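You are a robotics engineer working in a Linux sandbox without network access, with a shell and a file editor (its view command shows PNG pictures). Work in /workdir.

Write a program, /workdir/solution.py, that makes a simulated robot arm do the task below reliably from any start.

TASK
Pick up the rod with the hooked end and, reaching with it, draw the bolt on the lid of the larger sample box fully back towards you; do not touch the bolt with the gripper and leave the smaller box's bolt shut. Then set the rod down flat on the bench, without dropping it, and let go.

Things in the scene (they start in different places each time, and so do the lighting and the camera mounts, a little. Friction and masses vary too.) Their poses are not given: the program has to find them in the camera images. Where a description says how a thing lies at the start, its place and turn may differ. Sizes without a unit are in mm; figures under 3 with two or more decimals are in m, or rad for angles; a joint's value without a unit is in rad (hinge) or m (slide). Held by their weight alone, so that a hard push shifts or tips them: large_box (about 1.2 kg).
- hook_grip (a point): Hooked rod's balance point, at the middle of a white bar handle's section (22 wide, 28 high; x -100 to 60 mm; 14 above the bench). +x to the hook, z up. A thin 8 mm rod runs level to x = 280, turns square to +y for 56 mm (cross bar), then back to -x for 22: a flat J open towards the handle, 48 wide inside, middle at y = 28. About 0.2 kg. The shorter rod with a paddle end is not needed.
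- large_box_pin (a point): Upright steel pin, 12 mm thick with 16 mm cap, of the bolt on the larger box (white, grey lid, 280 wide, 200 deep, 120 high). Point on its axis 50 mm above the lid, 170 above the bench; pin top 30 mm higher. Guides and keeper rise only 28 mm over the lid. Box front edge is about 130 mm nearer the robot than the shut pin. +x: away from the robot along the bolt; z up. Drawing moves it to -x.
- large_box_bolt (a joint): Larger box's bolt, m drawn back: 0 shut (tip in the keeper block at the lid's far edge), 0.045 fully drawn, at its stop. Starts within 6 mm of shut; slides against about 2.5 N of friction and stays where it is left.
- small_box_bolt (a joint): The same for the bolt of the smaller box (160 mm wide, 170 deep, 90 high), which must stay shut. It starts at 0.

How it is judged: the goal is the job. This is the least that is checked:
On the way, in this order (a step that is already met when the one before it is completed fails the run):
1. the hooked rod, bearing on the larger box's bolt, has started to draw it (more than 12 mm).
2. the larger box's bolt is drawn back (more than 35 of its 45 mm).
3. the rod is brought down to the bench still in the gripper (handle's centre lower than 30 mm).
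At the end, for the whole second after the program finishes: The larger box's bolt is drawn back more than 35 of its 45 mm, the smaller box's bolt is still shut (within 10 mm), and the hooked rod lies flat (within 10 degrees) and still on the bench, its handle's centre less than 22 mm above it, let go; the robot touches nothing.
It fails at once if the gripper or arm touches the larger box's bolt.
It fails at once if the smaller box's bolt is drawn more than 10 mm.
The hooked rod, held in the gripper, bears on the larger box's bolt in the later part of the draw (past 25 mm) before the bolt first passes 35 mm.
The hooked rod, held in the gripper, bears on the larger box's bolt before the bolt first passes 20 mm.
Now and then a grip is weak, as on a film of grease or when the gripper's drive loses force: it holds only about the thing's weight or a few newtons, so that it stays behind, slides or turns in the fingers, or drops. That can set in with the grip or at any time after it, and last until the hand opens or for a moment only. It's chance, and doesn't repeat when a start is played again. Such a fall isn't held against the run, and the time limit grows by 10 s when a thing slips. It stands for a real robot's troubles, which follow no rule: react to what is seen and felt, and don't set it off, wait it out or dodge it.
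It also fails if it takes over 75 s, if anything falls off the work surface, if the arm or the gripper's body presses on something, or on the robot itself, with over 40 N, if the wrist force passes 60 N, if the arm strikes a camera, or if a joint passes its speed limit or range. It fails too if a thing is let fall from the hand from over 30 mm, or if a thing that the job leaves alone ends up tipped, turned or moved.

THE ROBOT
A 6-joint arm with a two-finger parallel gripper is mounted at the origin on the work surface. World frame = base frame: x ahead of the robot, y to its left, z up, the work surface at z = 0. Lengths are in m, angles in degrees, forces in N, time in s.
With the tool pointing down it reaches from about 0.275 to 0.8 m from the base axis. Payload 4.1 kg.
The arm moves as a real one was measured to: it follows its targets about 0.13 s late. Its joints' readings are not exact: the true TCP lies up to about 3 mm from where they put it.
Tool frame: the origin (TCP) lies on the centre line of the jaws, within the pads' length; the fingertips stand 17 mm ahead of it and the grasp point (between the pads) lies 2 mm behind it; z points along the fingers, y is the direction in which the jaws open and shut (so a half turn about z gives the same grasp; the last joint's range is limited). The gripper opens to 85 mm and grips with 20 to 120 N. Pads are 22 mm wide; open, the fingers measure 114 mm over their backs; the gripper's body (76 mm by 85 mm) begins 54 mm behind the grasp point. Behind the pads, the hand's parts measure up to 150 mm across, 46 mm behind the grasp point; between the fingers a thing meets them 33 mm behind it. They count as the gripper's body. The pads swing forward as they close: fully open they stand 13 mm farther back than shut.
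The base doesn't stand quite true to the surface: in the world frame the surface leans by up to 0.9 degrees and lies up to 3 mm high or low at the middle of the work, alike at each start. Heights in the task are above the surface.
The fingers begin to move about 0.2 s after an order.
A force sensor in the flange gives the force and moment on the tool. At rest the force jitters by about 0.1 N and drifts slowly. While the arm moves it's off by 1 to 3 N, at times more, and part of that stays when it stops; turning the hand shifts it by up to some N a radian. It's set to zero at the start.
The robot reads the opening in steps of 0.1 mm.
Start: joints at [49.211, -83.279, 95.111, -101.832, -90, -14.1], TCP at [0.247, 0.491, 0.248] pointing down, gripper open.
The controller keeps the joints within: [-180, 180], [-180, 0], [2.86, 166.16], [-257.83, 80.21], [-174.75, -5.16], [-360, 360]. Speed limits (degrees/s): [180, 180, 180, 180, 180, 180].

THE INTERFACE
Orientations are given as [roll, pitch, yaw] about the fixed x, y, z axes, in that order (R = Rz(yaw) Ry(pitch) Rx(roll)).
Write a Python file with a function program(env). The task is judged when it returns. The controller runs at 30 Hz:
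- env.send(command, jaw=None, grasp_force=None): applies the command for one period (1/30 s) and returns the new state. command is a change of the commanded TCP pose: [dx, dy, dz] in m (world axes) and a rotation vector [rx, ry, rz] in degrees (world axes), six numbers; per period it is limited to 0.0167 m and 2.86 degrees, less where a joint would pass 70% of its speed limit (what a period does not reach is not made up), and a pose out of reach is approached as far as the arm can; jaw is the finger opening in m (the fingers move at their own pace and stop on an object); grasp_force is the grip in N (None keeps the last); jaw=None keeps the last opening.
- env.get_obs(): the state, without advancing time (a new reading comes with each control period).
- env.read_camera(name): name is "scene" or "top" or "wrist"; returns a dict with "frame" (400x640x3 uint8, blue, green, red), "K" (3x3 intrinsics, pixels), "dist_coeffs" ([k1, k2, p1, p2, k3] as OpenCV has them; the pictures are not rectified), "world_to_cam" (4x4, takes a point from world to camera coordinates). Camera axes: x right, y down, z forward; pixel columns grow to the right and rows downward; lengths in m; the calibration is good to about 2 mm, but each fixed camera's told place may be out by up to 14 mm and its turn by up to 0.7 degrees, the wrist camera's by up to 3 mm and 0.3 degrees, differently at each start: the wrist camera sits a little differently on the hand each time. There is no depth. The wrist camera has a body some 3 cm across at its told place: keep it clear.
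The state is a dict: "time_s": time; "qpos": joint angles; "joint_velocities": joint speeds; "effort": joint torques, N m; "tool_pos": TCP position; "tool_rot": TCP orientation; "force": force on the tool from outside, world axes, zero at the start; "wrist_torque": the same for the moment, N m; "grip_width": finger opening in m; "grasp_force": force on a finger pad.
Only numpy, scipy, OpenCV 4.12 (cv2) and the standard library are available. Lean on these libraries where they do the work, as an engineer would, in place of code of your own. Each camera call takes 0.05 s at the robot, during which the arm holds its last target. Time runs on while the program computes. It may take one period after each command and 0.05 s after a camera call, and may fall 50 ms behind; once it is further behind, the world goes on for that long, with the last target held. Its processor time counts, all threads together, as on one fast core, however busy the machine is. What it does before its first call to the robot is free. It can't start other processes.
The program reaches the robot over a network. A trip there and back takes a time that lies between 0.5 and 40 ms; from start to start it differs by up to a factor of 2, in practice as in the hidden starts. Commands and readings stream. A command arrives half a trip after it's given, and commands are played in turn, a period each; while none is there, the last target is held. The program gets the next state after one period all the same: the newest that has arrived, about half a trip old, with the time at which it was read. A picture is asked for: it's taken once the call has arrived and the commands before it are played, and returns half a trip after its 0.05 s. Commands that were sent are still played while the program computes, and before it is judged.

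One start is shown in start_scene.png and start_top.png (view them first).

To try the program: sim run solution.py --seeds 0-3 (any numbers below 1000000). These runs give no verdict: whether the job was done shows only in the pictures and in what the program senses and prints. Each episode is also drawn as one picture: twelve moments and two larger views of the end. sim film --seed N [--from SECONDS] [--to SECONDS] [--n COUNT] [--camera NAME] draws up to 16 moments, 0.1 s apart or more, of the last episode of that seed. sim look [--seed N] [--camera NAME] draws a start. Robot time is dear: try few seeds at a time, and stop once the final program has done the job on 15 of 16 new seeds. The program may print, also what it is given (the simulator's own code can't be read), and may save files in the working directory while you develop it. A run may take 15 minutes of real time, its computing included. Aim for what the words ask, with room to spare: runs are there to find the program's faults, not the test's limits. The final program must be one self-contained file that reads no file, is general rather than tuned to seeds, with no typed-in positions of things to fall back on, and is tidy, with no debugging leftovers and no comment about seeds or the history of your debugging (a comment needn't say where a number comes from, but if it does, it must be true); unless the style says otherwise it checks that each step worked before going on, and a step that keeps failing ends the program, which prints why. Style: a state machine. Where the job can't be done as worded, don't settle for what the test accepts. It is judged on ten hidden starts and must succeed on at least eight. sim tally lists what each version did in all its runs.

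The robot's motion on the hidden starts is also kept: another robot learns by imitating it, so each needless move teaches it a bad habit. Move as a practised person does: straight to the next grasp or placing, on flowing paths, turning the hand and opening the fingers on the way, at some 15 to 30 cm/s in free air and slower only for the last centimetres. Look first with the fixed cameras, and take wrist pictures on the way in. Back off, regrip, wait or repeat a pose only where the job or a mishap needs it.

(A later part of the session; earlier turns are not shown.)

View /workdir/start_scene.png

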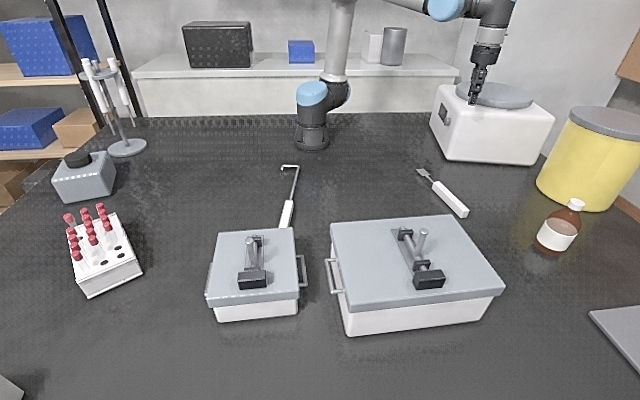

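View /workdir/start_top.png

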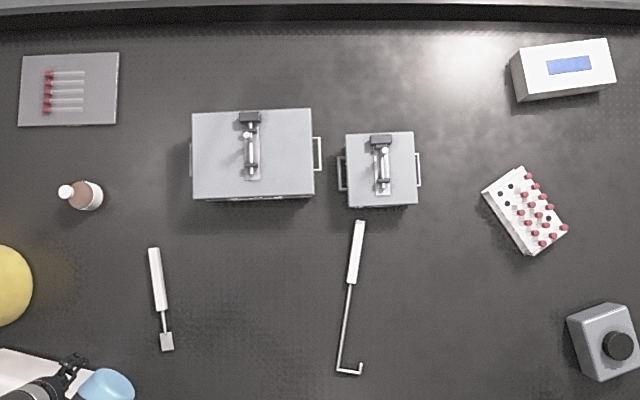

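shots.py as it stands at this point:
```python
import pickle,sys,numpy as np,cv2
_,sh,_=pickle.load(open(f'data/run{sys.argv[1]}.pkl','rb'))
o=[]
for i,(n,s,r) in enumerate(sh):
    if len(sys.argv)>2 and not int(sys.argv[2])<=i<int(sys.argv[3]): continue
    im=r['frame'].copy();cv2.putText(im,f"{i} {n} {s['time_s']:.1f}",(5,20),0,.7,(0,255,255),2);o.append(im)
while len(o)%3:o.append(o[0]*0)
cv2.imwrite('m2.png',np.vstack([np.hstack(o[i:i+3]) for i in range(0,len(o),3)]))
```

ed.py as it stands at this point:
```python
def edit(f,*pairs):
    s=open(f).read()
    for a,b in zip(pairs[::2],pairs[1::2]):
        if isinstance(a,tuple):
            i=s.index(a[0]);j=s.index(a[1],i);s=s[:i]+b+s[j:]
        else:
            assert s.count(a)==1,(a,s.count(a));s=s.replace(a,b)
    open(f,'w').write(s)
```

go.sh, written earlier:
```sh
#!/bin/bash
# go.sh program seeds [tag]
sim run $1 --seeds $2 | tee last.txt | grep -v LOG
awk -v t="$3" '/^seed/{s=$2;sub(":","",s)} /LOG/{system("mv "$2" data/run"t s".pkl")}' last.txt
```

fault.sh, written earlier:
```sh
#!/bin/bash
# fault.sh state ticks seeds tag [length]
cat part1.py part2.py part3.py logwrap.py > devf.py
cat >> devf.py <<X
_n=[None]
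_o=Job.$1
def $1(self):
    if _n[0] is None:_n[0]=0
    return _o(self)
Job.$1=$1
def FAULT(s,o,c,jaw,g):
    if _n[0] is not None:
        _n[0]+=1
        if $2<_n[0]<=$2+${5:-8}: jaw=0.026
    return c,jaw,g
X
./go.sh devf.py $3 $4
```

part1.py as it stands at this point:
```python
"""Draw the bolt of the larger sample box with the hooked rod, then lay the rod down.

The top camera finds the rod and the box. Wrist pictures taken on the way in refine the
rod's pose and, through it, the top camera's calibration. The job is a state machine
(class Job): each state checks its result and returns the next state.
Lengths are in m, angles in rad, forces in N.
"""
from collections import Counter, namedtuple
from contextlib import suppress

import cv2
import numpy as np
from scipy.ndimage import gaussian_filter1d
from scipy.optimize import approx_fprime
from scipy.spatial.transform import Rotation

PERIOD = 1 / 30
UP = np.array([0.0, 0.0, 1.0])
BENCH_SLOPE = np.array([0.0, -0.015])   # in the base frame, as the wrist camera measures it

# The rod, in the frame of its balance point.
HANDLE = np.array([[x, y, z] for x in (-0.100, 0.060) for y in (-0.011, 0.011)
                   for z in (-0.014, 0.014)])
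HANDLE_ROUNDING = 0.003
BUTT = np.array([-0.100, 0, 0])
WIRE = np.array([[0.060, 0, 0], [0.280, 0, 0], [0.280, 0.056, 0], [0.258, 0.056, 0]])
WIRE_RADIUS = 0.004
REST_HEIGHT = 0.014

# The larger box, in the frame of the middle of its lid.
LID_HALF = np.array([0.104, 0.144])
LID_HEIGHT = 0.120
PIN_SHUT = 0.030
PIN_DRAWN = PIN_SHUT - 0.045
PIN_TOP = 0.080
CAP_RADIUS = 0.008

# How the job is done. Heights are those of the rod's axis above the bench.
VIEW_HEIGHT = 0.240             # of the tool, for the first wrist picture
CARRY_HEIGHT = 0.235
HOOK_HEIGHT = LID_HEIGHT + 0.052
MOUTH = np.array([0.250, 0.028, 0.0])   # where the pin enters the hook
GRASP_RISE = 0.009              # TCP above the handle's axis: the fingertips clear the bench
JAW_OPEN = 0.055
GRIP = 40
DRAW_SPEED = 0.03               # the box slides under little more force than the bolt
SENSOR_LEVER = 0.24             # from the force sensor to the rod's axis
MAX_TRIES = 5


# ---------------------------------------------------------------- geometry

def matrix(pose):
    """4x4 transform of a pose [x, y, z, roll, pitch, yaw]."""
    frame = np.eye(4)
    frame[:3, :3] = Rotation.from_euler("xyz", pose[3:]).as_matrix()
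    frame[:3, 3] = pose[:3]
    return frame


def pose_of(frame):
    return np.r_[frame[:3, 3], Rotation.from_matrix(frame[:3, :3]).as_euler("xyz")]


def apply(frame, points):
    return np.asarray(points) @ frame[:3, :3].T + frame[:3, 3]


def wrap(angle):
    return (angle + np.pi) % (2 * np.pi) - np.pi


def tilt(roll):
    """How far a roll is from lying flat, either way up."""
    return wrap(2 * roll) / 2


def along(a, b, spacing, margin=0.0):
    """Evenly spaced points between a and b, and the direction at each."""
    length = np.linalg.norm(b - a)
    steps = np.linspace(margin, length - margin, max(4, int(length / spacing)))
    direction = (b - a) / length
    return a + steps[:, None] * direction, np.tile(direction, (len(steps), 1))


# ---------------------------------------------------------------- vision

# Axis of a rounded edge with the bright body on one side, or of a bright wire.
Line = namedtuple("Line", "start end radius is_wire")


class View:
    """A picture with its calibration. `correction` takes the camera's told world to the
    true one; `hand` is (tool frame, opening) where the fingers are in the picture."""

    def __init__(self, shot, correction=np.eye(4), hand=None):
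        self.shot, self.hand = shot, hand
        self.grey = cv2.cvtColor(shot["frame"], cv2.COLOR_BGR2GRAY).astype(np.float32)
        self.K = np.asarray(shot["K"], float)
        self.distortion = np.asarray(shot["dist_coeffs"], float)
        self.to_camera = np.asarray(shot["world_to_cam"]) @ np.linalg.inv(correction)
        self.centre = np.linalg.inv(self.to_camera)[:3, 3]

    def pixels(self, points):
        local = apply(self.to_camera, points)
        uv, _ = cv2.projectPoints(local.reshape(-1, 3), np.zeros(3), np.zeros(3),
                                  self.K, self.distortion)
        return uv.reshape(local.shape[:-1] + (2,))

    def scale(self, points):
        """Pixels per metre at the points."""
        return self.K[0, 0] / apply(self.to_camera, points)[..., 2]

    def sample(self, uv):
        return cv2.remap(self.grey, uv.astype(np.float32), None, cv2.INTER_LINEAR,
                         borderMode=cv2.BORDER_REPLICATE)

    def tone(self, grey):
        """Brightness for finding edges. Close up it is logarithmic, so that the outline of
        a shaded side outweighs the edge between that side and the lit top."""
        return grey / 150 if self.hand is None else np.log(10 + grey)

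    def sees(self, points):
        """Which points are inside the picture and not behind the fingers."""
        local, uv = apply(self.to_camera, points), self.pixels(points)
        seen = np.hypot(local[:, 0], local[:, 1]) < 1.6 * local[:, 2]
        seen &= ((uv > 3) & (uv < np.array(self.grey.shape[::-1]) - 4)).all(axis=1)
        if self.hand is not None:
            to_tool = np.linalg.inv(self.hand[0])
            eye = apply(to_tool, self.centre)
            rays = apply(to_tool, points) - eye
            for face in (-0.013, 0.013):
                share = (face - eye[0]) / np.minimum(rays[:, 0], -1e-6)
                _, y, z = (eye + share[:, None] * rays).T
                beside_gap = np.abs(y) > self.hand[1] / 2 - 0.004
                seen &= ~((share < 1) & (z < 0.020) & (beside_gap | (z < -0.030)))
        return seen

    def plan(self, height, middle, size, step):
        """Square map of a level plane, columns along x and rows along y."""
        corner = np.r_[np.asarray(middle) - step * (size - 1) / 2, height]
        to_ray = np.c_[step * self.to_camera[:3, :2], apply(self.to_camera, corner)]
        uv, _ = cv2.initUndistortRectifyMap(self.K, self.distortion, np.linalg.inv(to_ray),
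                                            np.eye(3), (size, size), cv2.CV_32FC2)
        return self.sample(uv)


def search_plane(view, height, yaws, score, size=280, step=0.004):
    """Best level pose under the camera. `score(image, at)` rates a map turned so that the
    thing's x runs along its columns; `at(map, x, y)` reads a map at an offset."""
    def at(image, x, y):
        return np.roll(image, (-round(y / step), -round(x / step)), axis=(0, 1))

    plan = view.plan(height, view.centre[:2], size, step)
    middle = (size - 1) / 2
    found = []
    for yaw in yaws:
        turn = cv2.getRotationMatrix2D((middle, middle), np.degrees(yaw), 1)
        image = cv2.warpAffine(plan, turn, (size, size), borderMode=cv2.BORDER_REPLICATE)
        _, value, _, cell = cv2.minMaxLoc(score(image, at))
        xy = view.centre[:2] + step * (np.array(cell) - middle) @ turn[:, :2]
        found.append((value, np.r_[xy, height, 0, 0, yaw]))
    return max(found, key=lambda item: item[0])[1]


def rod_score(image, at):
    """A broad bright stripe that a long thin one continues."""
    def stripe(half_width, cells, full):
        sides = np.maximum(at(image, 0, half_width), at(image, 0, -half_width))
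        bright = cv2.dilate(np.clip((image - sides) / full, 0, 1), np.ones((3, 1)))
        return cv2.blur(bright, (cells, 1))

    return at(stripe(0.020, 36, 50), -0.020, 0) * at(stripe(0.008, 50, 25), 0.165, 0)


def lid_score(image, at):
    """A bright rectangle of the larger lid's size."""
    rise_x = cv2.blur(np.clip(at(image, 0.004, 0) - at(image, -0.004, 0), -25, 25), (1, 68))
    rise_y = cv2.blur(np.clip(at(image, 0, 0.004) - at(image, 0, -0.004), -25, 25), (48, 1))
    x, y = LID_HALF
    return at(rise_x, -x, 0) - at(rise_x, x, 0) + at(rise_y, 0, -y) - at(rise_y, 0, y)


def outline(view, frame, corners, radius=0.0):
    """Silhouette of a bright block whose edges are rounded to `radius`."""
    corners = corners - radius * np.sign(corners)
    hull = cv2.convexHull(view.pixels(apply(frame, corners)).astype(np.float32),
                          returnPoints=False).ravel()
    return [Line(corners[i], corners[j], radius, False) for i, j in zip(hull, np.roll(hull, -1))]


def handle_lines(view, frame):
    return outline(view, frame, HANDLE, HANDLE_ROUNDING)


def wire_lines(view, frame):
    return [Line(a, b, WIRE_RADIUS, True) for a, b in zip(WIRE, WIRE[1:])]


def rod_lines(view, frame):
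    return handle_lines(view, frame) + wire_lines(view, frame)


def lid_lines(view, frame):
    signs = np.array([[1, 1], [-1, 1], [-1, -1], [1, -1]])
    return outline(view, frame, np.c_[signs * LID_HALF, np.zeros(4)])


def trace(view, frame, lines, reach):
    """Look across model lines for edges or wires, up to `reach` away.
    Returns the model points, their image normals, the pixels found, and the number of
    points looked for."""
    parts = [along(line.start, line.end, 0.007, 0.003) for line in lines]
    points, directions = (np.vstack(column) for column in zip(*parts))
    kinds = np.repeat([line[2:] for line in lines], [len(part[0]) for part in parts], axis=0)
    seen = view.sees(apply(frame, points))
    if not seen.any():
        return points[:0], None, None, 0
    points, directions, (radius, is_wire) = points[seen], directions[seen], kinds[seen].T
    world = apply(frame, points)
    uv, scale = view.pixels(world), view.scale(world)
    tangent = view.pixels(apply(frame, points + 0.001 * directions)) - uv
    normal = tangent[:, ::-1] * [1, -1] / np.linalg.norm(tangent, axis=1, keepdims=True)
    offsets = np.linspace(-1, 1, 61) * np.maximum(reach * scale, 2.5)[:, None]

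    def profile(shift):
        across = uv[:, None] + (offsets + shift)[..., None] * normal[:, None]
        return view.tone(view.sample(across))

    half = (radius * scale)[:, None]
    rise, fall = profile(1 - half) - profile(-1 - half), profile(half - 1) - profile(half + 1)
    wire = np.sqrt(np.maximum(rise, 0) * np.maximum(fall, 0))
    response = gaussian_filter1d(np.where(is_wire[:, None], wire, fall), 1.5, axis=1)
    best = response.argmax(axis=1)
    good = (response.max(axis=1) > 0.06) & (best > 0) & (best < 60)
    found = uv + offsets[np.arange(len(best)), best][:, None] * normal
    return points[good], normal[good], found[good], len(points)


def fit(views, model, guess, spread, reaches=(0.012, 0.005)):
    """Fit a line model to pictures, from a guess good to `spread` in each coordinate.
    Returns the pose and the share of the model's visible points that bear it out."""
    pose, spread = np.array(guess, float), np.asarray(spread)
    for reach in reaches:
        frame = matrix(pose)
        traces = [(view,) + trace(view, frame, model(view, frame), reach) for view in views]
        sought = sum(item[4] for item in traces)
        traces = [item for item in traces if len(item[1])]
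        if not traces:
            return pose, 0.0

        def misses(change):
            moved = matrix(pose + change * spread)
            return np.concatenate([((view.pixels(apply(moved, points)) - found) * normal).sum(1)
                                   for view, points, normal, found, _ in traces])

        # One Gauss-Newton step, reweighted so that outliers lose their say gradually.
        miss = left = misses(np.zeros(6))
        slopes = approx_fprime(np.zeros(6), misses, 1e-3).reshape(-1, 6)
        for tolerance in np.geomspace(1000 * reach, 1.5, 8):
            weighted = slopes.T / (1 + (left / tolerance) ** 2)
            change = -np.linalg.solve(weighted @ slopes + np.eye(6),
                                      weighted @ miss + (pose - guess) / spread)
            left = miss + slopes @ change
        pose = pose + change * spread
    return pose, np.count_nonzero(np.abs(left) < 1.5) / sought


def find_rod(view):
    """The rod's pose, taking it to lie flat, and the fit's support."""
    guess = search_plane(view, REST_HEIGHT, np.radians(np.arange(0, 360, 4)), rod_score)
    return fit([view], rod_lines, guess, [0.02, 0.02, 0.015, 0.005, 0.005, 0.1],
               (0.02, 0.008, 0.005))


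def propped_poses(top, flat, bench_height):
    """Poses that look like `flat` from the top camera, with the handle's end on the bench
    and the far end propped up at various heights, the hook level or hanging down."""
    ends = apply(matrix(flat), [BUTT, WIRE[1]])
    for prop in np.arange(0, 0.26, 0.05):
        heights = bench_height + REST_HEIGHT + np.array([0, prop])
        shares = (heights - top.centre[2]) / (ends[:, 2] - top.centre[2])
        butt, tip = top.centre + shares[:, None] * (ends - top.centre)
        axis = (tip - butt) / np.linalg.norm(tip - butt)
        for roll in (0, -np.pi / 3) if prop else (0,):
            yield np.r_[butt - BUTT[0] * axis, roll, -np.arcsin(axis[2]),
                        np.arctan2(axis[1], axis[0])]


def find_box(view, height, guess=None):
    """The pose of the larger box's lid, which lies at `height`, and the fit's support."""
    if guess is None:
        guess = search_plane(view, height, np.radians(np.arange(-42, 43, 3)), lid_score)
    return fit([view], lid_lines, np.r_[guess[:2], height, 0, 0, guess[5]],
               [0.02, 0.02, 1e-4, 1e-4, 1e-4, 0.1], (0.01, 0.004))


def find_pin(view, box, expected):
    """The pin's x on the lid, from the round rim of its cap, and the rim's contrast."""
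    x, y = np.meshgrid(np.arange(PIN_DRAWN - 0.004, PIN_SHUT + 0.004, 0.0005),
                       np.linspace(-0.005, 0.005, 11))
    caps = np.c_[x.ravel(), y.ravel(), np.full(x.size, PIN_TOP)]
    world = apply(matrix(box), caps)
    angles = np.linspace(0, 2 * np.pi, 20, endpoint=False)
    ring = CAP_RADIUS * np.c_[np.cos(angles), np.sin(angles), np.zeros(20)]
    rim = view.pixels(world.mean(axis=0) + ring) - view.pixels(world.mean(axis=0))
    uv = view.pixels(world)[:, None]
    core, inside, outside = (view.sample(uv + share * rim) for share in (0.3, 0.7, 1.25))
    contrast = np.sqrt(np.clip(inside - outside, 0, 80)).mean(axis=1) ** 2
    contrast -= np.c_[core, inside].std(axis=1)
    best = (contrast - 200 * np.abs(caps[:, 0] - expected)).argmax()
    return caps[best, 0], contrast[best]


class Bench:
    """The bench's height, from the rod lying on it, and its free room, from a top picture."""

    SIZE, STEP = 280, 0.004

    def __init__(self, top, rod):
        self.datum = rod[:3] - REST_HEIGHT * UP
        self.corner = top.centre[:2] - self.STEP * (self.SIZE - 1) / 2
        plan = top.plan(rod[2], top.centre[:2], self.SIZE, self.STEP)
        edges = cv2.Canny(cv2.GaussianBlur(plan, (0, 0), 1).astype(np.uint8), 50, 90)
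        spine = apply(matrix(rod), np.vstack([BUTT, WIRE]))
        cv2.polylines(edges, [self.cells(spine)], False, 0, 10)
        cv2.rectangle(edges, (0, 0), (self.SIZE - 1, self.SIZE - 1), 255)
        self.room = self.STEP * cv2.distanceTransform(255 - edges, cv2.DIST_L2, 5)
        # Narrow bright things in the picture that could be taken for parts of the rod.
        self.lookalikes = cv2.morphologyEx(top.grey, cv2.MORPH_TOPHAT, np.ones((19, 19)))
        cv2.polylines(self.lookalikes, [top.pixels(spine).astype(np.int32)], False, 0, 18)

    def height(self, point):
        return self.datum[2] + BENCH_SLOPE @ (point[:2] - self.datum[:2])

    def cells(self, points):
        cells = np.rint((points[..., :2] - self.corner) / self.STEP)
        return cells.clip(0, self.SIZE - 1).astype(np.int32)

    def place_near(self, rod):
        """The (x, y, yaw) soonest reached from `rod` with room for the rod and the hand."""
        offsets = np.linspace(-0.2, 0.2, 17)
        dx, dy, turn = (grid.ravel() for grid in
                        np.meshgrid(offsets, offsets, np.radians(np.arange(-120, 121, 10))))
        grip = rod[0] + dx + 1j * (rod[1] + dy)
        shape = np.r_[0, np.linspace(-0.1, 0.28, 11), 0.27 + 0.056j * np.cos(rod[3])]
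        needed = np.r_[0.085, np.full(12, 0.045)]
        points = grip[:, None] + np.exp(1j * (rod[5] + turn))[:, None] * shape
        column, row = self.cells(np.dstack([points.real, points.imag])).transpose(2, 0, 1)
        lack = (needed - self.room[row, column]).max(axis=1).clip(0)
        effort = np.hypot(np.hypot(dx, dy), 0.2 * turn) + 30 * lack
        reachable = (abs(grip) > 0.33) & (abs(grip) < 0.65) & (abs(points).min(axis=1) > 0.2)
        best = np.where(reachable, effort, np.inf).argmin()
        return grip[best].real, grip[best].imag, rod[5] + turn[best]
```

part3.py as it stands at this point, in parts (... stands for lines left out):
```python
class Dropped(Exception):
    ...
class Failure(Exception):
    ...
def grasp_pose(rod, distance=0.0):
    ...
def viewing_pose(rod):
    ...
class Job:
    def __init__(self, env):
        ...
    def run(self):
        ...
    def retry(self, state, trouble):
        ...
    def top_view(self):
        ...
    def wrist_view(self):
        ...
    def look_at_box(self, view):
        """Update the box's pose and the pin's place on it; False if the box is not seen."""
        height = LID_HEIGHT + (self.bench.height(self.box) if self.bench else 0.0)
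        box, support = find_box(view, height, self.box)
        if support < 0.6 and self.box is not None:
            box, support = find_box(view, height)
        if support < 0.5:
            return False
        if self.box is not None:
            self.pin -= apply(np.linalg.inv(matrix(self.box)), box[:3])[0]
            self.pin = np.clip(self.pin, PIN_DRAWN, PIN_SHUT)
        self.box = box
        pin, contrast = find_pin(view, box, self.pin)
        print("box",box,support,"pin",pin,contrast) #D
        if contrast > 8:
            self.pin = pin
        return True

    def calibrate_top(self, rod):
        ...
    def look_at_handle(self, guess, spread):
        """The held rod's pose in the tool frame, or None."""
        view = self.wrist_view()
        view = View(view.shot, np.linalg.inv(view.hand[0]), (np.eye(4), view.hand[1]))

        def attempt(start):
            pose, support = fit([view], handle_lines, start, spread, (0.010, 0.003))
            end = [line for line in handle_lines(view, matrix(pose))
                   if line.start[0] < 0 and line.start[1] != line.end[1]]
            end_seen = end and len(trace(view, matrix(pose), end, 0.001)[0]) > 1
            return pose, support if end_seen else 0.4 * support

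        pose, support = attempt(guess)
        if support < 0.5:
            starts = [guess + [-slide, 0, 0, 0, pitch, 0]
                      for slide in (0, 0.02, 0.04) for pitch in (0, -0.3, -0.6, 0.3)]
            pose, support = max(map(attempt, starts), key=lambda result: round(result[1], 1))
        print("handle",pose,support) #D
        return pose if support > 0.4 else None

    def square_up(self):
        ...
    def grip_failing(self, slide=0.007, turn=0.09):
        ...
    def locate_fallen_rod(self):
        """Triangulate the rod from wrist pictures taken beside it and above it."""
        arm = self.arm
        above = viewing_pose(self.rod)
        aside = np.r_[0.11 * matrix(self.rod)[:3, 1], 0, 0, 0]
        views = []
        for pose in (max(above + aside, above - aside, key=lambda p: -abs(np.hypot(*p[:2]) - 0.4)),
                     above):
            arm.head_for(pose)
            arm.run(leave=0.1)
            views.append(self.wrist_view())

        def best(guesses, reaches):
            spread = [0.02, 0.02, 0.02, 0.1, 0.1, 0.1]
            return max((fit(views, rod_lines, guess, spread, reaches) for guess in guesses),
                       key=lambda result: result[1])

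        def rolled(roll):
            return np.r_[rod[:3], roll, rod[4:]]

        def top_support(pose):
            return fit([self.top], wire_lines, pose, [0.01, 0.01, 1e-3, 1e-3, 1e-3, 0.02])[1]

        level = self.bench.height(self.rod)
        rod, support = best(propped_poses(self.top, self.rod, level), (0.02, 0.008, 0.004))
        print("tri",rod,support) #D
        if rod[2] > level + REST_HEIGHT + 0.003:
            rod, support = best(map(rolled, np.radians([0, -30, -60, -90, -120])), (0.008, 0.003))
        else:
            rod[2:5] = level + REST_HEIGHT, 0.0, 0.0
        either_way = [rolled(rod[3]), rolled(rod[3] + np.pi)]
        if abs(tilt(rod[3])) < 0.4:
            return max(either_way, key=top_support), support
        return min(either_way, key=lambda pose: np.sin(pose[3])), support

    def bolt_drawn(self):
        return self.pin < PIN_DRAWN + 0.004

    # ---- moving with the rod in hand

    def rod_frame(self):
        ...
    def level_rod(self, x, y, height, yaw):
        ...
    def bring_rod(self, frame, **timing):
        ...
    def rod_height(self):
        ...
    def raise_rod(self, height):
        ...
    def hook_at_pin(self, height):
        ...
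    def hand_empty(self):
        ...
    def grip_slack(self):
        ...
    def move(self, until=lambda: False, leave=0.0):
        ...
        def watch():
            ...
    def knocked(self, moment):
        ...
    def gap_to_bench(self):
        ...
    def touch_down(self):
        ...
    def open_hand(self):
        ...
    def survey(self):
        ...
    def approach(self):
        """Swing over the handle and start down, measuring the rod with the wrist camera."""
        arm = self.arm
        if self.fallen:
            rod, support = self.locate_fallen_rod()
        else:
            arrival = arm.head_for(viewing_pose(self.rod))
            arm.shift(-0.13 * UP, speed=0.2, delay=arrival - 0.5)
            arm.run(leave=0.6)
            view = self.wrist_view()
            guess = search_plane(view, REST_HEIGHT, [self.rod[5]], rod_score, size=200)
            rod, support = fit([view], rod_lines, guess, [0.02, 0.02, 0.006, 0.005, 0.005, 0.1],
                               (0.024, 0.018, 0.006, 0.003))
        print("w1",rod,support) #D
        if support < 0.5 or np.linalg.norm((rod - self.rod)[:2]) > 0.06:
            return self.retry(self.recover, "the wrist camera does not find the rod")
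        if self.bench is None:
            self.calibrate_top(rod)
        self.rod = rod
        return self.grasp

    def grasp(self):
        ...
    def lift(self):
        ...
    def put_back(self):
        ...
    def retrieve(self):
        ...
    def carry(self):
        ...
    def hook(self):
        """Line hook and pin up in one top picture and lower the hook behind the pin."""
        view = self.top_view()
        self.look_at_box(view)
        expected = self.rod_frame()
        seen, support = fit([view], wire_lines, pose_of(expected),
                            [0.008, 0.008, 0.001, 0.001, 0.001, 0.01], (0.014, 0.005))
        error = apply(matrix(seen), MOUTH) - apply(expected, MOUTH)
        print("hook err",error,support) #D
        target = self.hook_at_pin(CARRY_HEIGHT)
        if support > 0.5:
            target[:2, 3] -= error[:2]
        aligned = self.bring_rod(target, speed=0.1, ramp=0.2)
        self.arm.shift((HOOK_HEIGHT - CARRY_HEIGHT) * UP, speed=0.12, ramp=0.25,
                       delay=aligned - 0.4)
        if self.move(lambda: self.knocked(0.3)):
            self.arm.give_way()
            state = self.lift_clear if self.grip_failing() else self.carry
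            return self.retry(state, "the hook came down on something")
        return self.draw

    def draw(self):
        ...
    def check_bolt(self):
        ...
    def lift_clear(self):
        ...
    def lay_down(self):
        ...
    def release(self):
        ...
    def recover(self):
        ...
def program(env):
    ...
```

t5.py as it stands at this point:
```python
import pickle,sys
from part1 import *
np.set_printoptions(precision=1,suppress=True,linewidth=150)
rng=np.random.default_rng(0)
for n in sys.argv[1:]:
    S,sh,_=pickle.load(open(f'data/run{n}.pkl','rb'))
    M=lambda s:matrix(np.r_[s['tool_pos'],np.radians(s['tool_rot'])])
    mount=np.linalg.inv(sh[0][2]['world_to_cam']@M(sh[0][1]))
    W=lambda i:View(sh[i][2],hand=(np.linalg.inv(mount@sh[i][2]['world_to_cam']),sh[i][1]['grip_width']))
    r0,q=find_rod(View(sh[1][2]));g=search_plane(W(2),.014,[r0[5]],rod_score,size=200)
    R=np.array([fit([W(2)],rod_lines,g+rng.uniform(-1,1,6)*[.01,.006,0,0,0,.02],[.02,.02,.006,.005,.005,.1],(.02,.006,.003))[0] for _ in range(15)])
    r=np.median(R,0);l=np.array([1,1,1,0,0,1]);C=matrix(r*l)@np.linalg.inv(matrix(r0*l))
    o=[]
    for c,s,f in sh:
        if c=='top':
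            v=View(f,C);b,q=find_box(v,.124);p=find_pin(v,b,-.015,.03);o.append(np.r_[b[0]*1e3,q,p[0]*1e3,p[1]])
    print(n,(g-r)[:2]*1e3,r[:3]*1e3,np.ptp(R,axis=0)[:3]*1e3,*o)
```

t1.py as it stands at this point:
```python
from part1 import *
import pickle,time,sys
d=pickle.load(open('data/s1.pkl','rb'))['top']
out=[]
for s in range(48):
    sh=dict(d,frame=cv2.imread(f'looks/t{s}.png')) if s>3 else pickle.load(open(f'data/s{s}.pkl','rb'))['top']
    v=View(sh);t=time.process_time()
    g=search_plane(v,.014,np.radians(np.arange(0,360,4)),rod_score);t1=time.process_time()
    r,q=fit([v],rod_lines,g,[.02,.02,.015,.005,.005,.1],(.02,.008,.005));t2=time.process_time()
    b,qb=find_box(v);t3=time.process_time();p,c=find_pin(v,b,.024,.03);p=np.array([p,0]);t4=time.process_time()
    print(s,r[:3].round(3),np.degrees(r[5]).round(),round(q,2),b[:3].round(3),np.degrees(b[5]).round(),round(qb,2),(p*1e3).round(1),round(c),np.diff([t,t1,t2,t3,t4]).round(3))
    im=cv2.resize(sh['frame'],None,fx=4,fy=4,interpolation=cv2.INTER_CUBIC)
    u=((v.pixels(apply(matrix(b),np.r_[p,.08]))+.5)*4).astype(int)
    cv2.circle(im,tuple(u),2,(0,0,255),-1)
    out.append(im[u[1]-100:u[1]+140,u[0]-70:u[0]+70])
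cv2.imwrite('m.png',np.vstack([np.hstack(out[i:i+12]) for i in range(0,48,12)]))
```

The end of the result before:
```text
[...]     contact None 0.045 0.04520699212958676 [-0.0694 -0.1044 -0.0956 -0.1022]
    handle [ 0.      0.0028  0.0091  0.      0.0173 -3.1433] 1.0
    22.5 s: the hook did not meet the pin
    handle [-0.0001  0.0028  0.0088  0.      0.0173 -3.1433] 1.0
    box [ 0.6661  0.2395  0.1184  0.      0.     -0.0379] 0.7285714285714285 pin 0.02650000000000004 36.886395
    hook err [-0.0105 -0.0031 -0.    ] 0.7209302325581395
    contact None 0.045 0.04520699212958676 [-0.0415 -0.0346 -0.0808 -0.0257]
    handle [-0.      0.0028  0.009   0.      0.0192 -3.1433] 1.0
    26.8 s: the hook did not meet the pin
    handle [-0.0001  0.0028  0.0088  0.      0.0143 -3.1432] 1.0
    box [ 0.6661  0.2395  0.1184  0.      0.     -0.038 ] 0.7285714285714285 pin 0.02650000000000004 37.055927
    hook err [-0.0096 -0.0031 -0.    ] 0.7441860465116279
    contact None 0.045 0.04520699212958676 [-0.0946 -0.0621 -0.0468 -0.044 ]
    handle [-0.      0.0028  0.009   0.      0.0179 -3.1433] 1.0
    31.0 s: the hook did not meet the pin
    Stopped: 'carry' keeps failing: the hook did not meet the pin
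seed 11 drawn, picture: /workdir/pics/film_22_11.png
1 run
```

```bash
cd /workdir; python3 shots.py f11 5 14
```

View /workdir/m2.png

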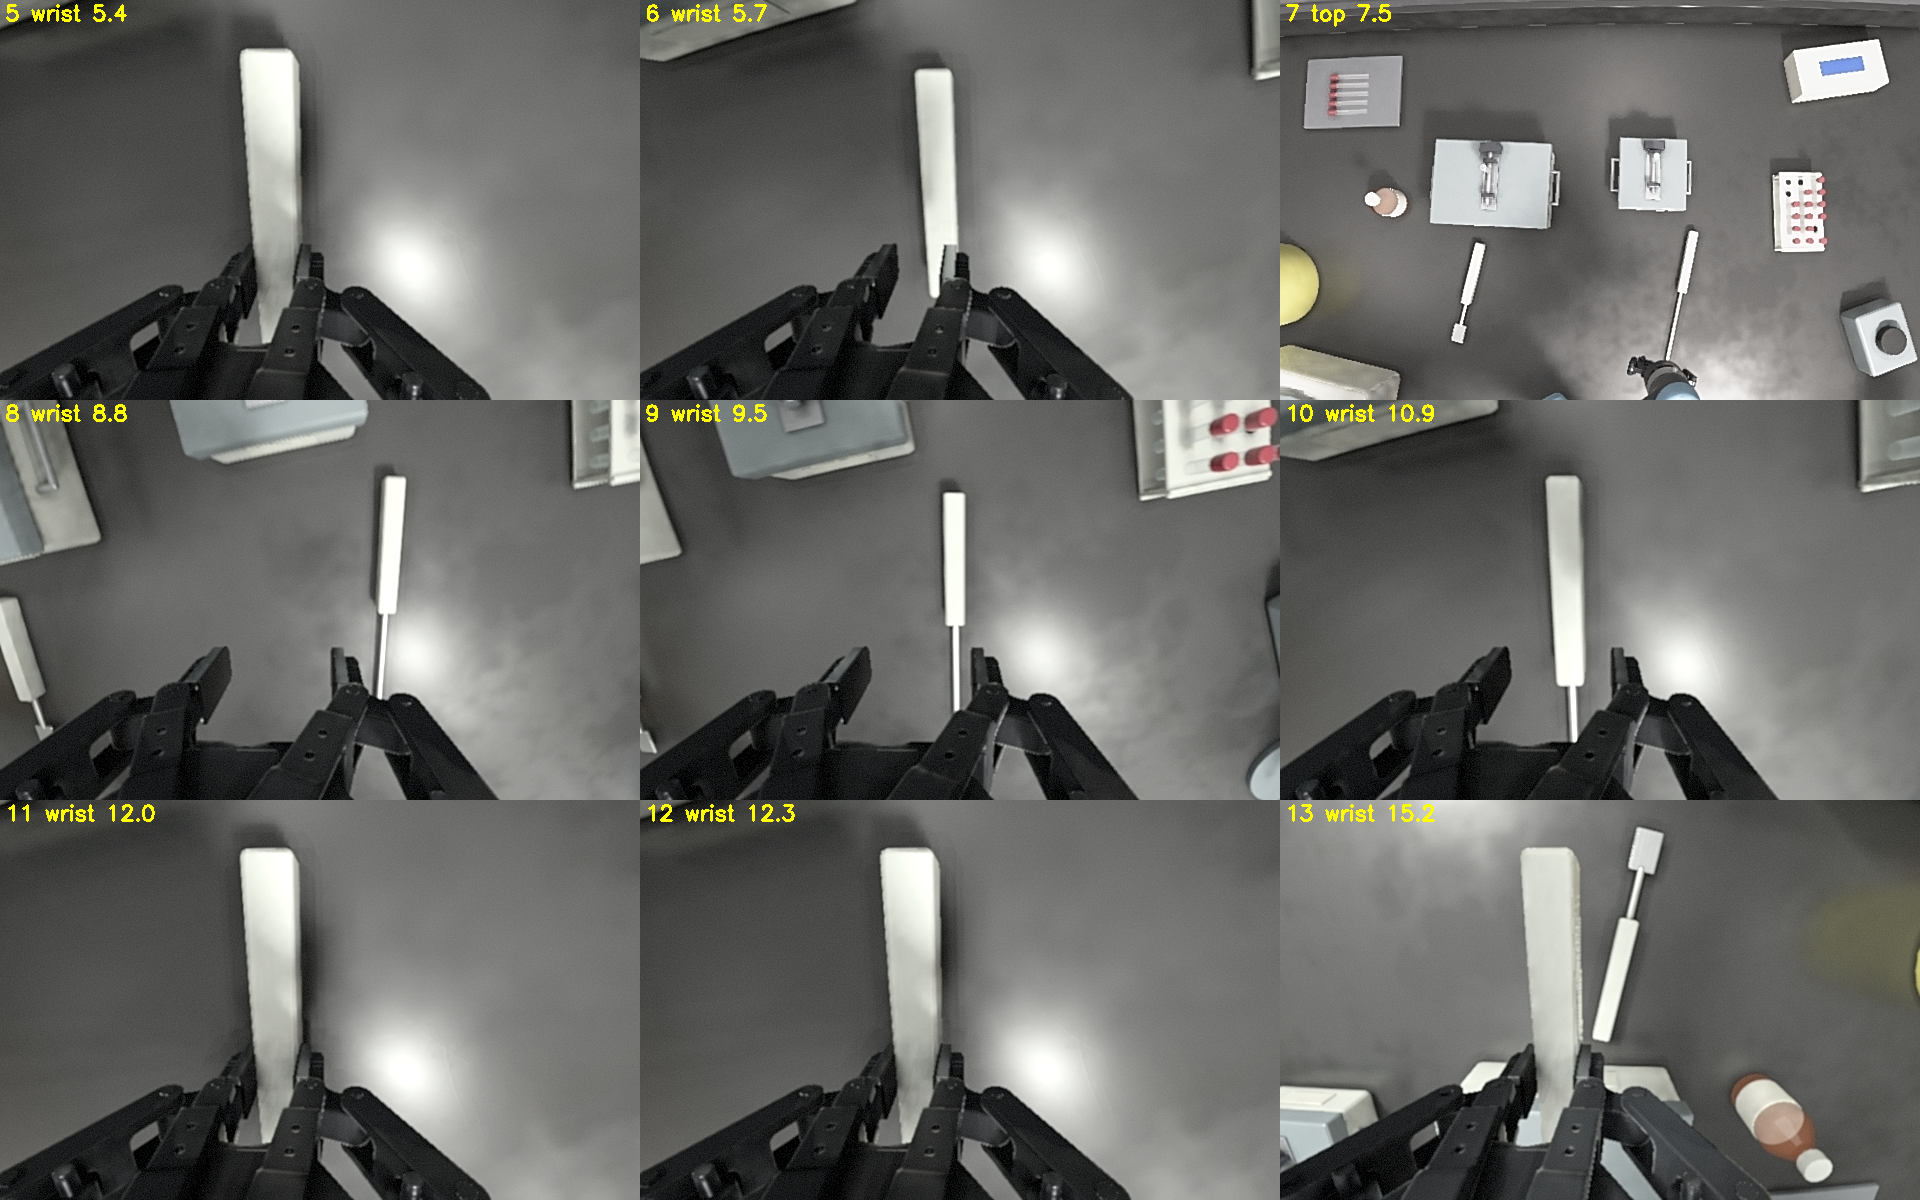

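```bash
cd /workdir; python3 - <<'E'
from ed import edit
edit('part1.py',
"0.27 + 0.056j * np.cos(rod[3])]","0.27 + 0.056j, 0.27 - 0.056j]","np.full(12, 0.045)","np.full(13, 0.042)")
edit('part3.py',
("        def top_support","        level = self"),"",
("        either_way =","    def bolt_drawn"),'''        # The handle looks alike after a half turn; the hook's weight puts it on the low side.
        rod[3] = tilt(rod[3]) - np.pi * (tilt(rod[3]) > 0.4)
        return rod, support

    def hook_error(self, view):
        """How far the top camera sees the held hook from where it should be. After a
        mishap this also settles which way up the rod is."""
        def look(held):
            expected = matrix(self.arm.pose) @ held
            seen, support = fit([view], wire_lines, pose_of(expected),
                                [0.008, 0.008, 0.001, 0.001, 0.001, 0.01], (0.014, 0.005))
            print("hook err",apply(matrix(seen), MOUTH) - apply(expected, MOUTH),support) #D
            return support, held, apply(matrix(seen), MOUTH) - apply(expected, MOUTH)

        looks = [look(self.held @ matrix([0, 0, 0, roll, 0, 0]))
                 for roll in ((0, np.pi) if self.trouble else (0,))]
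        support, self.held, error = max(looks, key=lambda result: result[0])
        return error[:2] if support > 0.5 else np.zeros(2)

''',
("        expected = self.rod_frame()\n","        aligned ="),'''        error = self.hook_error(view)
        target = self.hook_at_pin(CARRY_HEIGHT)
        target[:2, 3] -= error
''')
E
./fault.sh lift 3 11 f; ./fault.sh carry 75 13 f | grep -v handle;  cat part1.py part2.py part3.py logwrap.py > dev.py; for s in 17 44; do ./go.sh dev.py $s; done
```

```text
seed 11: ran (24.16 s, 0.28 s of it while the program computed)
  peaks (forces smoothed over 0.04 s; joint_speed as a share of its limit): {'wrist_N': 8.46, 'joint_speed': 0.6}
  printed:
    box [ 0.6586  0.2356  0.12    0.      0.     -0.0479] 0.8214285714285714 pin 0.02700000000000004 36.179604
    top rod [ 0.4458 -0.2379  0.0195  0.0003  0.0006  2.8966] 0.9902912621359223
    w1 [ 0.4579 -0.2371  0.0195  0.0063  0.0009  2.9065] 0.9859154929577465
    w2 [ 0.4571 -0.2357  0.0191  0.0065  0.0012  2.9068] 0.9016393442622951
    handle [-0.0006  0.0026  0.009  -3.1416  0.0001 -3.1415] 1.0
    handle [-0.0005  0.0026  0.0086 -3.1416  0.0086 -3.1414] 1.0
    handle [-0.0025  0.0026  0.0165 -3.1416 -0.1596 -3.1415] 0.05882352941176471
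    5.6 s: the grip slackened or the rod met something on the way
    place 0.4565451532429574 -0.3105942425351137 2.9067705509670354
    5.8 s: the rod slipped out of the fingers
    box [ 0.6663  0.2395  0.1184  0.      0.     -0.0397] 0.8142857142857143 pin 0.02700000000000004 38.916702
    top rod [ 0.4572 -0.2478  0.0156  0.0004  0.0007  2.9324] 0.8543689320388349
    tri [ 0.4555 -0.247   0.0092 -1.4981 -0.0157  2.9323] 0.8382352941176471
    w1 [ 0.4555 -0.247   0.0197  0.      0.      2.9323] 0.8382352941176471
    w2 [ 0.4557 -0.2455  0.0197 -0.0018 -0.0017  2.9369] 0.9245283018867925
    handle [-0.0002  0.0028  0.009   3.1416  0.0001 -3.1434] 1.0
    handle [-0.0002  0.0028  0.0085  3.1416  0.0104 -3.1432] 1.0
    handle [-0.      0.0028  0.0089  3.1416  0.0228 -3.1435] 1.0
    box [ 0.6664  0.2391  0.1184  0.      0.     -0.0392] 0.7642857142857142 pin 0.027500000000000042 44.400333
    hook err [-0.0112 -0.0022 -0.    ] 0.8837209302325582
    hook err [ 0.     -0.0029 -0.    ] 0.5581395348837209
    contact 0.021782732874768868 0.0652827328747689 0.06541173388594257 [2.6514 4.028  2.3588 2.601 ]
    handle [-0.0001  0.0028  0.0085  3.1416  0.0276 -3.1435] 1.0
    box [ 0.664   0.239   0.1184  0.      0.     -0.0419] 0.8142857142857143 pin -0.014499999999999996 68.01646
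    place 0.398794910808125 0.17421222029178932 -0.7373222201988868
    handle [-0.0002  0.0028  0.0082  3.1416  0.018  -3.1434] 1.0
    touch True 0.0011275653093471508
    laid [ 0.4     0.1761  0.0144  0.0063 -0.0184 -0.7364] 1.0
    box [ 0.6639  0.2388  0.1184  0.      0.     -0.0398] 0.8214285714285714 pin -0.014999999999999996 54.16196
    Done: the bolt is drawn and the rod lies on the bench.
seed 11 drawn, picture: /workdir/pics/film_23_11.png
1 run
seed 13: ran (31.52 s, 0.39 s of it while the program computed)
  peaks (forces smoothed over 0.04 s; joint_speed as a share of its limit): {'wrist_N': 16.17, 'joint_speed': 0.54}
  printed:
    box [ 0.7107 -0.1707  0.12   -0.     -0.     -0.1084] 1.0 pin 0.023000000000000038 34.14177
    top rod [ 0.4757 -0.1914  0.0181  0.0005 -0.0002  3.1967] 1.0
    w1 [ 0.4638 -0.2016  0.0199  0.0066  0.0009  3.2103] 0.9852941176470589
    w2 [ 0.463  -0.201   0.0199  0.0065  0.0009  3.2108] 0.98
    8.1 s: the grip slackened or the rod met something on the way
    place 0.36935908463907685 -0.33354879449613717 -0.43627026543689834
    8.3 s: the rod slipped out of the fingers
    box [ 0.6972 -0.1773  0.1255 -0.     -0.     -0.0955] 0.9857142857142858 pin 0.01600000000000003 55.68153
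    top rod [ 0.4613 -0.2037  0.0041  0.0026 -0.0003  6.1822] 0.5145631067961165
    tri [ 0.4618 -0.1884  0.063  -1.121  -0.4527 -0.0352] 0.9666666666666667
    w1 [ 0.4616 -0.1884  0.0633 -1.0656 -0.4568 -0.0347] 0.9586776859504132
    w2 [ 0.4604 -0.1865  0.0631 -0.9841 -0.4576 -0.0372] 1.0
    place 0.3604005584824902 -0.311452203071753 -0.5608045535779156
    touch True -0.002586829679492882
    laid [ 0.3601 -0.3111  0.022   0.0028 -0.007  -0.557 ] 1.0
    box [ 0.6973 -0.1773  0.1255 -0.     -0.     -0.0947] 1.0 pin 0.016500000000000032 31.350803
    w2 [ 0.3602 -0.3111  0.0221  0.0029 -0.007  -0.5564] 1.0
    box [ 0.6973 -0.1773  0.1255 -0.      0.     -0.0947] 0.9857142857142858 pin 0.01600000000000003 25.28709
    hook err [-0.0028 -0.0048  0.    ] 1.0
    hook err [-0.0006 -0.0051  0.    ] 0.7209302325581395
    contact 0.020758191109858163 0.052758191109858195 0.05302299193853297 [2.685  2.6446 2.5715 2.6437]
    box [ 0.6969 -0.1773  0.1255 -0.     -0.     -0.0948] 0.9928571428571429 pin -0.016499999999999997 63.431293
    place 0.2966959440288681 -0.14916361623763252 0.4288833777913762
    touch True 0.0003202598910173708
    laid [ 0.295  -0.1468  0.0195 -0.0005 -0.0035  0.4271] 1.0
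    box [ 0.6968 -0.1773  0.1255 -0.     -0.     -0.095 ] 1.0 pin -0.016999999999999998 29.656067
    Done: the bolt is drawn and the rod lies on the bench.
seed 13 drawn, picture: /workdir/pics/film_24_13.png
1 run
seed 17: ran (19.81 s, 0.23 s of it while the program computed)
  peaks (forces smoothed over 0.04 s; joint_speed as a share of its limit): {'wrist_N': 20.8, 'joint_speed': 0.31}
  printed:
    box [ 0.6959  0.2216  0.12   -0.      0.     -0.0602] 0.95 pin 0.029000000000000043 10.94739
    top rod [ 0.4414 -0.1892  0.0122  0.      0.0002  3.5212] 1.0
    w1 [ 0.9154 -0.1675  0.014   0.      0.      3.5159] 0.06666666666666667
    3.1 s: the wrist camera does not find the rod
    box [ 0.6958  0.2214  0.12   -0.      0.     -0.0605] 0.9428571428571428 pin 0.029000000000000043 10.171799
    top rod [ 0.4414 -0.1892  0.0121  0.0002  0.0001  3.5211] 1.0
    w1 [ 0.4586 -0.1995  0.0209 -0.0001  0.0005  3.5302] 0.9818181818181818
    w2 [ 0.4583 -0.1994  0.0206  0.0011  0.0008  3.5306] 0.9508196721311475
    handle [-0.0008  0.0011  0.0089  3.1416 -0.      3.1431] 1.0
    handle [-0.0008  0.0012  0.0083  3.1416  0.0065  3.1432] 0.9705882352941176
    handle [-0.0004  0.0012  0.0099  3.1416 -0.0015  3.1432] 1.0
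    box [ 0.7102  0.2149  0.1207 -0.      0.     -0.0506] 0.9642857142857143 pin 0.030000000000000044 4.973709
    hook err [ 0.0018 -0.0035  0.    ] 0.9767441860465116
    hook err [-0.0103 -0.0026 -0.    ] 0.7441860465116279
    contact 0.019799042767293152 0.06493444153032124 0.06515710657352217 [2.5026 2.5333 2.5163 2.5211]
    handle [-0.0005  0.0012  0.0097  3.1416 -0.0001  3.1433] 0.9714285714285714
    box [ 0.7095  0.2148  0.1207 -0.      0.     -0.051 ] 0.9714285714285714 pin -0.015999999999999997 11.425987
    place 0.2813510062716002 0.1793713836556456 -0.22516915992429862
    handle [-0.0006  0.0012  0.009   3.1416  0.0044  3.1433] 1.0
    touch True -0.0006121761449875167
    laid [ 0.2815  0.1805  0.0165  0.0096 -0.0123 -0.2231] 1.0
    box [ 0.7095  0.2148  0.1207 -0.      0.     -0.051 ] 0.9785714285714285 pin -0.015999999999999997 4.895094
    Done: the bolt is drawn and the rod lies on the bench.
seed 17 drawn, picture: /workdir/pics/film_25_17.png
1 run
seed 44: ran (20.77 s, 0.53 s of it while the program computed)
  peaks (forces smoothed over 0.04 s; joint_speed as a share of its limit): {'wrist_N': 1.81, 'joint_speed': 0.26}
  printed:
    box [ 0.704   0.2016  0.12   -0.      0.      0.2825] 0.8428571428571429 pin 0.02550000000000004 50.044956
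    top rod [ 0.5479 -0.241   0.0066  0.0007  0.0002  3.3279] 1.0
    w1 [ 0.9073 -0.1735  0.0137  0.     -0.0001  3.2238] 0.48
    3.5 s: the wrist camera does not find the rod
    box [ 0.7033  0.2013  0.12   -0.      0.      0.2819] 0.7714285714285715 pin 0.02650000000000004 49.461235
    top rod [ 0.5475 -0.2415  0.0042  0.0009 -0.      3.3278] 1.0
    w1 [ 0.9103 -0.1792  0.0135 -0.      0.      3.1954] 0.5
    7.0 s: the wrist camera does not find the rod
    box [ 0.7034  0.2014  0.12   -0.      0.      0.2819] 0.7785714285714286 pin 0.02600000000000004 49.73485
    top rod [ 0.5475 -0.2414  0.0041  0.0009 -0.0001  3.3281] 1.0
    w1 [ 0.9167 -0.1732  0.0136  0.     -0.0001  3.2204] 0.5217391304347826
    10.5 s: the wrist camera does not find the rod
    box [ 0.7032  0.2013  0.12   -0.      0.      0.2805] 0.7214285714285714 pin 0.02650000000000004 49.94874
    top rod [ 0.5475 -0.2414  0.0043  0.0008 -0.      3.328 ] 1.0
    w1 [ 0.9185 -0.1713  0.0136 -0.     -0.      3.2272] 0.5217391304347826
    14.0 s: the wrist camera does not find the rod
    box [ 0.7033  0.2014  0.12   -0.      0.      0.2818] 0.7714285714285715 pin 0.02650000000000004 49.816654
    top rod [ 0.5476 -0.2413  0.0048  0.0009 -0.0001  3.3281] 1.0
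    w1 [ 0.9614 -0.1642  0.0135 -0.      0.      3.2424] 0.35294117647058826
    17.5 s: the wrist camera does not find the rod
    Stopped: 'survey' keeps failing: the wrist camera does not find the rod
seed 44 drawn, picture: /workdir/pics/film_26_44.png
1 run
```

```bash
cd /workdir; python3 - <<'E'
from ed import edit
edit('part1.py',
"cv2.CV_32FC2)\n        return self.sample(uv)","cv2.CV_32FC2)\n        return cv2.remap(self.grey, uv, None, cv2.INTER_LINEAR)",
("def search_plane","def rod_score"),'''def search_plane(view, height, yaws, score, near, within, size=280, step=0.004):
    """Best level pose `within` a distance of `near`. `score(image, at)` rates a map turned
    so that the thing's x runs along its columns; `at(map, x, y)` reads a map at an offset."""
    def at(image, x, y):
        return np.roll(image, (-round(y / step), -round(x / step)), axis=(0, 1))

    plan = view.plan(height, near[:2], size, step)
    middle = (size - 1) / 2
    region = np.uint8(np.hypot(*(np.indices(plan.shape) - middle)) * step < within)
    found = []
    for yaw in yaws:
        turn = cv2.getRotationMatrix2D((middle, middle), np.degrees(yaw), 1)
        image = cv2.warpAffine(plan, turn, (size, size))
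        _, value, _, cell = cv2.minMaxLoc(score(image, at), region)
        xy = near[:2] + step * (np.array(cell) - middle) @ turn[:, :2]
        found.append((value, np.r_[xy, height, 0, 0, yaw]))
    return max(found, key=lambda item: item[0])[1]


''',
"np.arange(0, 360, 4)), rod_score)","np.arange(0, 360, 4)), rod_score,\n                         view.centre, 0.48)",
"3)), lid_score)","3)), lid_score,\n                             view.centre, 0.48)")
edit('part3.py',"rod_score, size=200)","rod_score, self.rod, 0.05)","contrast > 8","contrast > 4",
"support < 0.5 or np.linalg.norm((rod - self.rod)[:2]) > 0.06","support < 0.5")
E
sed -i 's/rod_score,size=200)/rod_score,r0,.05)/; s/find_pin(v,b,-.015,.03)/find_pin(v,b,.01)/' t5.py; python3 t5.py 0 1 2 3 4 5 6 7 17 44 f8 f9 f10 f11 f12 f13 | cut -c1-90
sed -i 's/rod_score);/rod_score,v.centre,.48);/; s/find_box(v)/find_box(v,.12)/; s/find_pin(v,b,.024,.03)/find_pin(v,b,.03)/' t1.py; python3 t1.py | cut -c1-92 | awk 'NR%1==0' | column -c 200
cat part1.py part2.py part3.py logwrap.py > dev.py; ./go.sh dev.py 44
```

```text
0 [-3.3  1.5] [ 474.2 -302.3   22.6] [0.1 0.  0.2] [704.1   1.   24.   23.6] [704.1   1.  
1 [-3.6 -1.5] [ 485.5 -211.2   20.4] [0.  0.  0.2] [707.9   1.   31.   61.3] [708.    1.  
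2 [7.4 4.7] [ 512.7 -218.5   19.8] [ 6.9  0.9 12.8] [698.3   0.9  24.5  32.4] [698.3   0.9
3 [-5.1 -5.6] [ 493.4 -216.4   21. ] [0.  0.  0.1] [719.2   1.   29.5  58.3] [719.4   1.  
4 [7.7 1. ] [ 494.2 -151.5   16.7] [0.  0.  0.1] [695.4   0.9  28.   25.4] [695.6   0.9  2
5 [8.5 4. ] [ 482.5 -220.7   19. ] [0.  0.  0.3] [712.6   1.   26.   34.4] [712.5   0.9  2
6 [-1.3  2.4] [ 425.3 -121.1   21.3] [0.  0.  0.2] [706.7   1.   29.5  44.6] [706.6   1.  
7 [2.3 4.3] [ 490.3 -189.4   20.4] [0.  0.  0.1] [729.3   1.   26.   71.7] [729.3   1.   2
17 [6.1 0.2] [ 458.7 -199.4   21.6] [0.  0.  0.2] [710.2   1.   29.   11.3] [710.2   1.   
44 [4.3 7.2] [ 535.9 -239.4   21.4] [0.  0.  0.1] [689.2   0.9  25.5  49.9] [689.    0.8  
f8 [-2.8  1.5] [ 501.  -168.8   20.5] [0.  0.  0.1] [693.    0.9  29.   47.6] [693.1   0.9
f9 [6.1 4.3] [ 489.4 -225.6   19.2] [0.  0.  0.1] [710.5   1.   27.5  54.9] [711.    1.   
f10 [6.1 4.1] [ 526.1 -173.3   20.5] [0.2 0.1 1. ] [712.3   1.   24.5  28.9] [712.3   1.  
f11 [-1.   2.6] [ 457.9 -237.1   19.6] [0.  0.  0.1] [665.7   0.9  27.   36. ] [665.7   0.
f12 [-7.2 -6.7] [ 494.5 -224.9   22.3] [0.  0.  0.1] [736.2   1.   24.5  42.2] [736.3   1.
f13 [6.2 3.9] [ 463.8 -201.6   19.8] [0.  0.  0.1] [698.2   1.   23.   33.6] [697.5   1.  
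seed 44: ran (17.63 s, 0.07 s of it while the program computed)
  peaks (forces smoothed over 0.04 s; joint_speed as a share of its limit): {'wrist_N': 19.16, 'joint_speed': 0.55}
  printed:
    box [ 0.704   0.2016  0.12   -0.      0.      0.2825] 0.8428571428571429 pin 0.02550000000000004 50.044956
    top rod [ 0.5479 -0.241   0.0066  0.0007  0.0002  3.3279] 1.0
    w1 [ 0.5359 -0.2394  0.0215  0.0068  0.001   3.3389] 0.9253731343283582
    w2 [ 0.535  -0.2388  0.0218  0.0078  0.001   3.3383] 1.0
    handle [ 0.0002 -0.0004  0.0089 -3.1416 -0.0001 -3.1409] 1.0
    handle [ 0.0002 -0.0003  0.0085 -3.1416  0.0042 -3.1407] 1.0
    handle [ 0.0002 -0.0003  0.0097 -3.1416 -0.0018 -3.1409] 0.9714285714285714
    box [ 0.6895  0.2059  0.1208 -0.      0.      0.2936] 0.8785714285714286 pin 0.02600000000000004 42.212822
    hook err [-0.0079  0.0018  0.    ] 1.0
    contact 0.020850108552353416 0.06285010855235346 0.06309293488798527 [2.6864 2.6682 2.632  2.6312]
    handle [ 0.0001 -0.0004  0.0099 -3.1416 -0.0073 -3.1409] 0.9714285714285714
    box [ 0.6889  0.2058  0.1208 -0.      0.      0.294 ] 0.8857142857142857 pin -0.014499999999999996 41.939182
    place 0.3402762156018798 -0.052936863299111375 0.8171969307773097
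    handle [ 0.0002 -0.0004  0.0095 -3.1416 -0.0059 -3.1412] 0.9705882352941176
    touch True -0.0006440741396842777
    laid [ 0.3406 -0.0538  0.018  -0.0116  0.0131  0.8096] 1.0
    Done: the bolt is drawn and the rod lies on the bench.
seed 44 drawn, picture: /workdir/pics/film_27_44.png
1 run
bash: column: command not found
```

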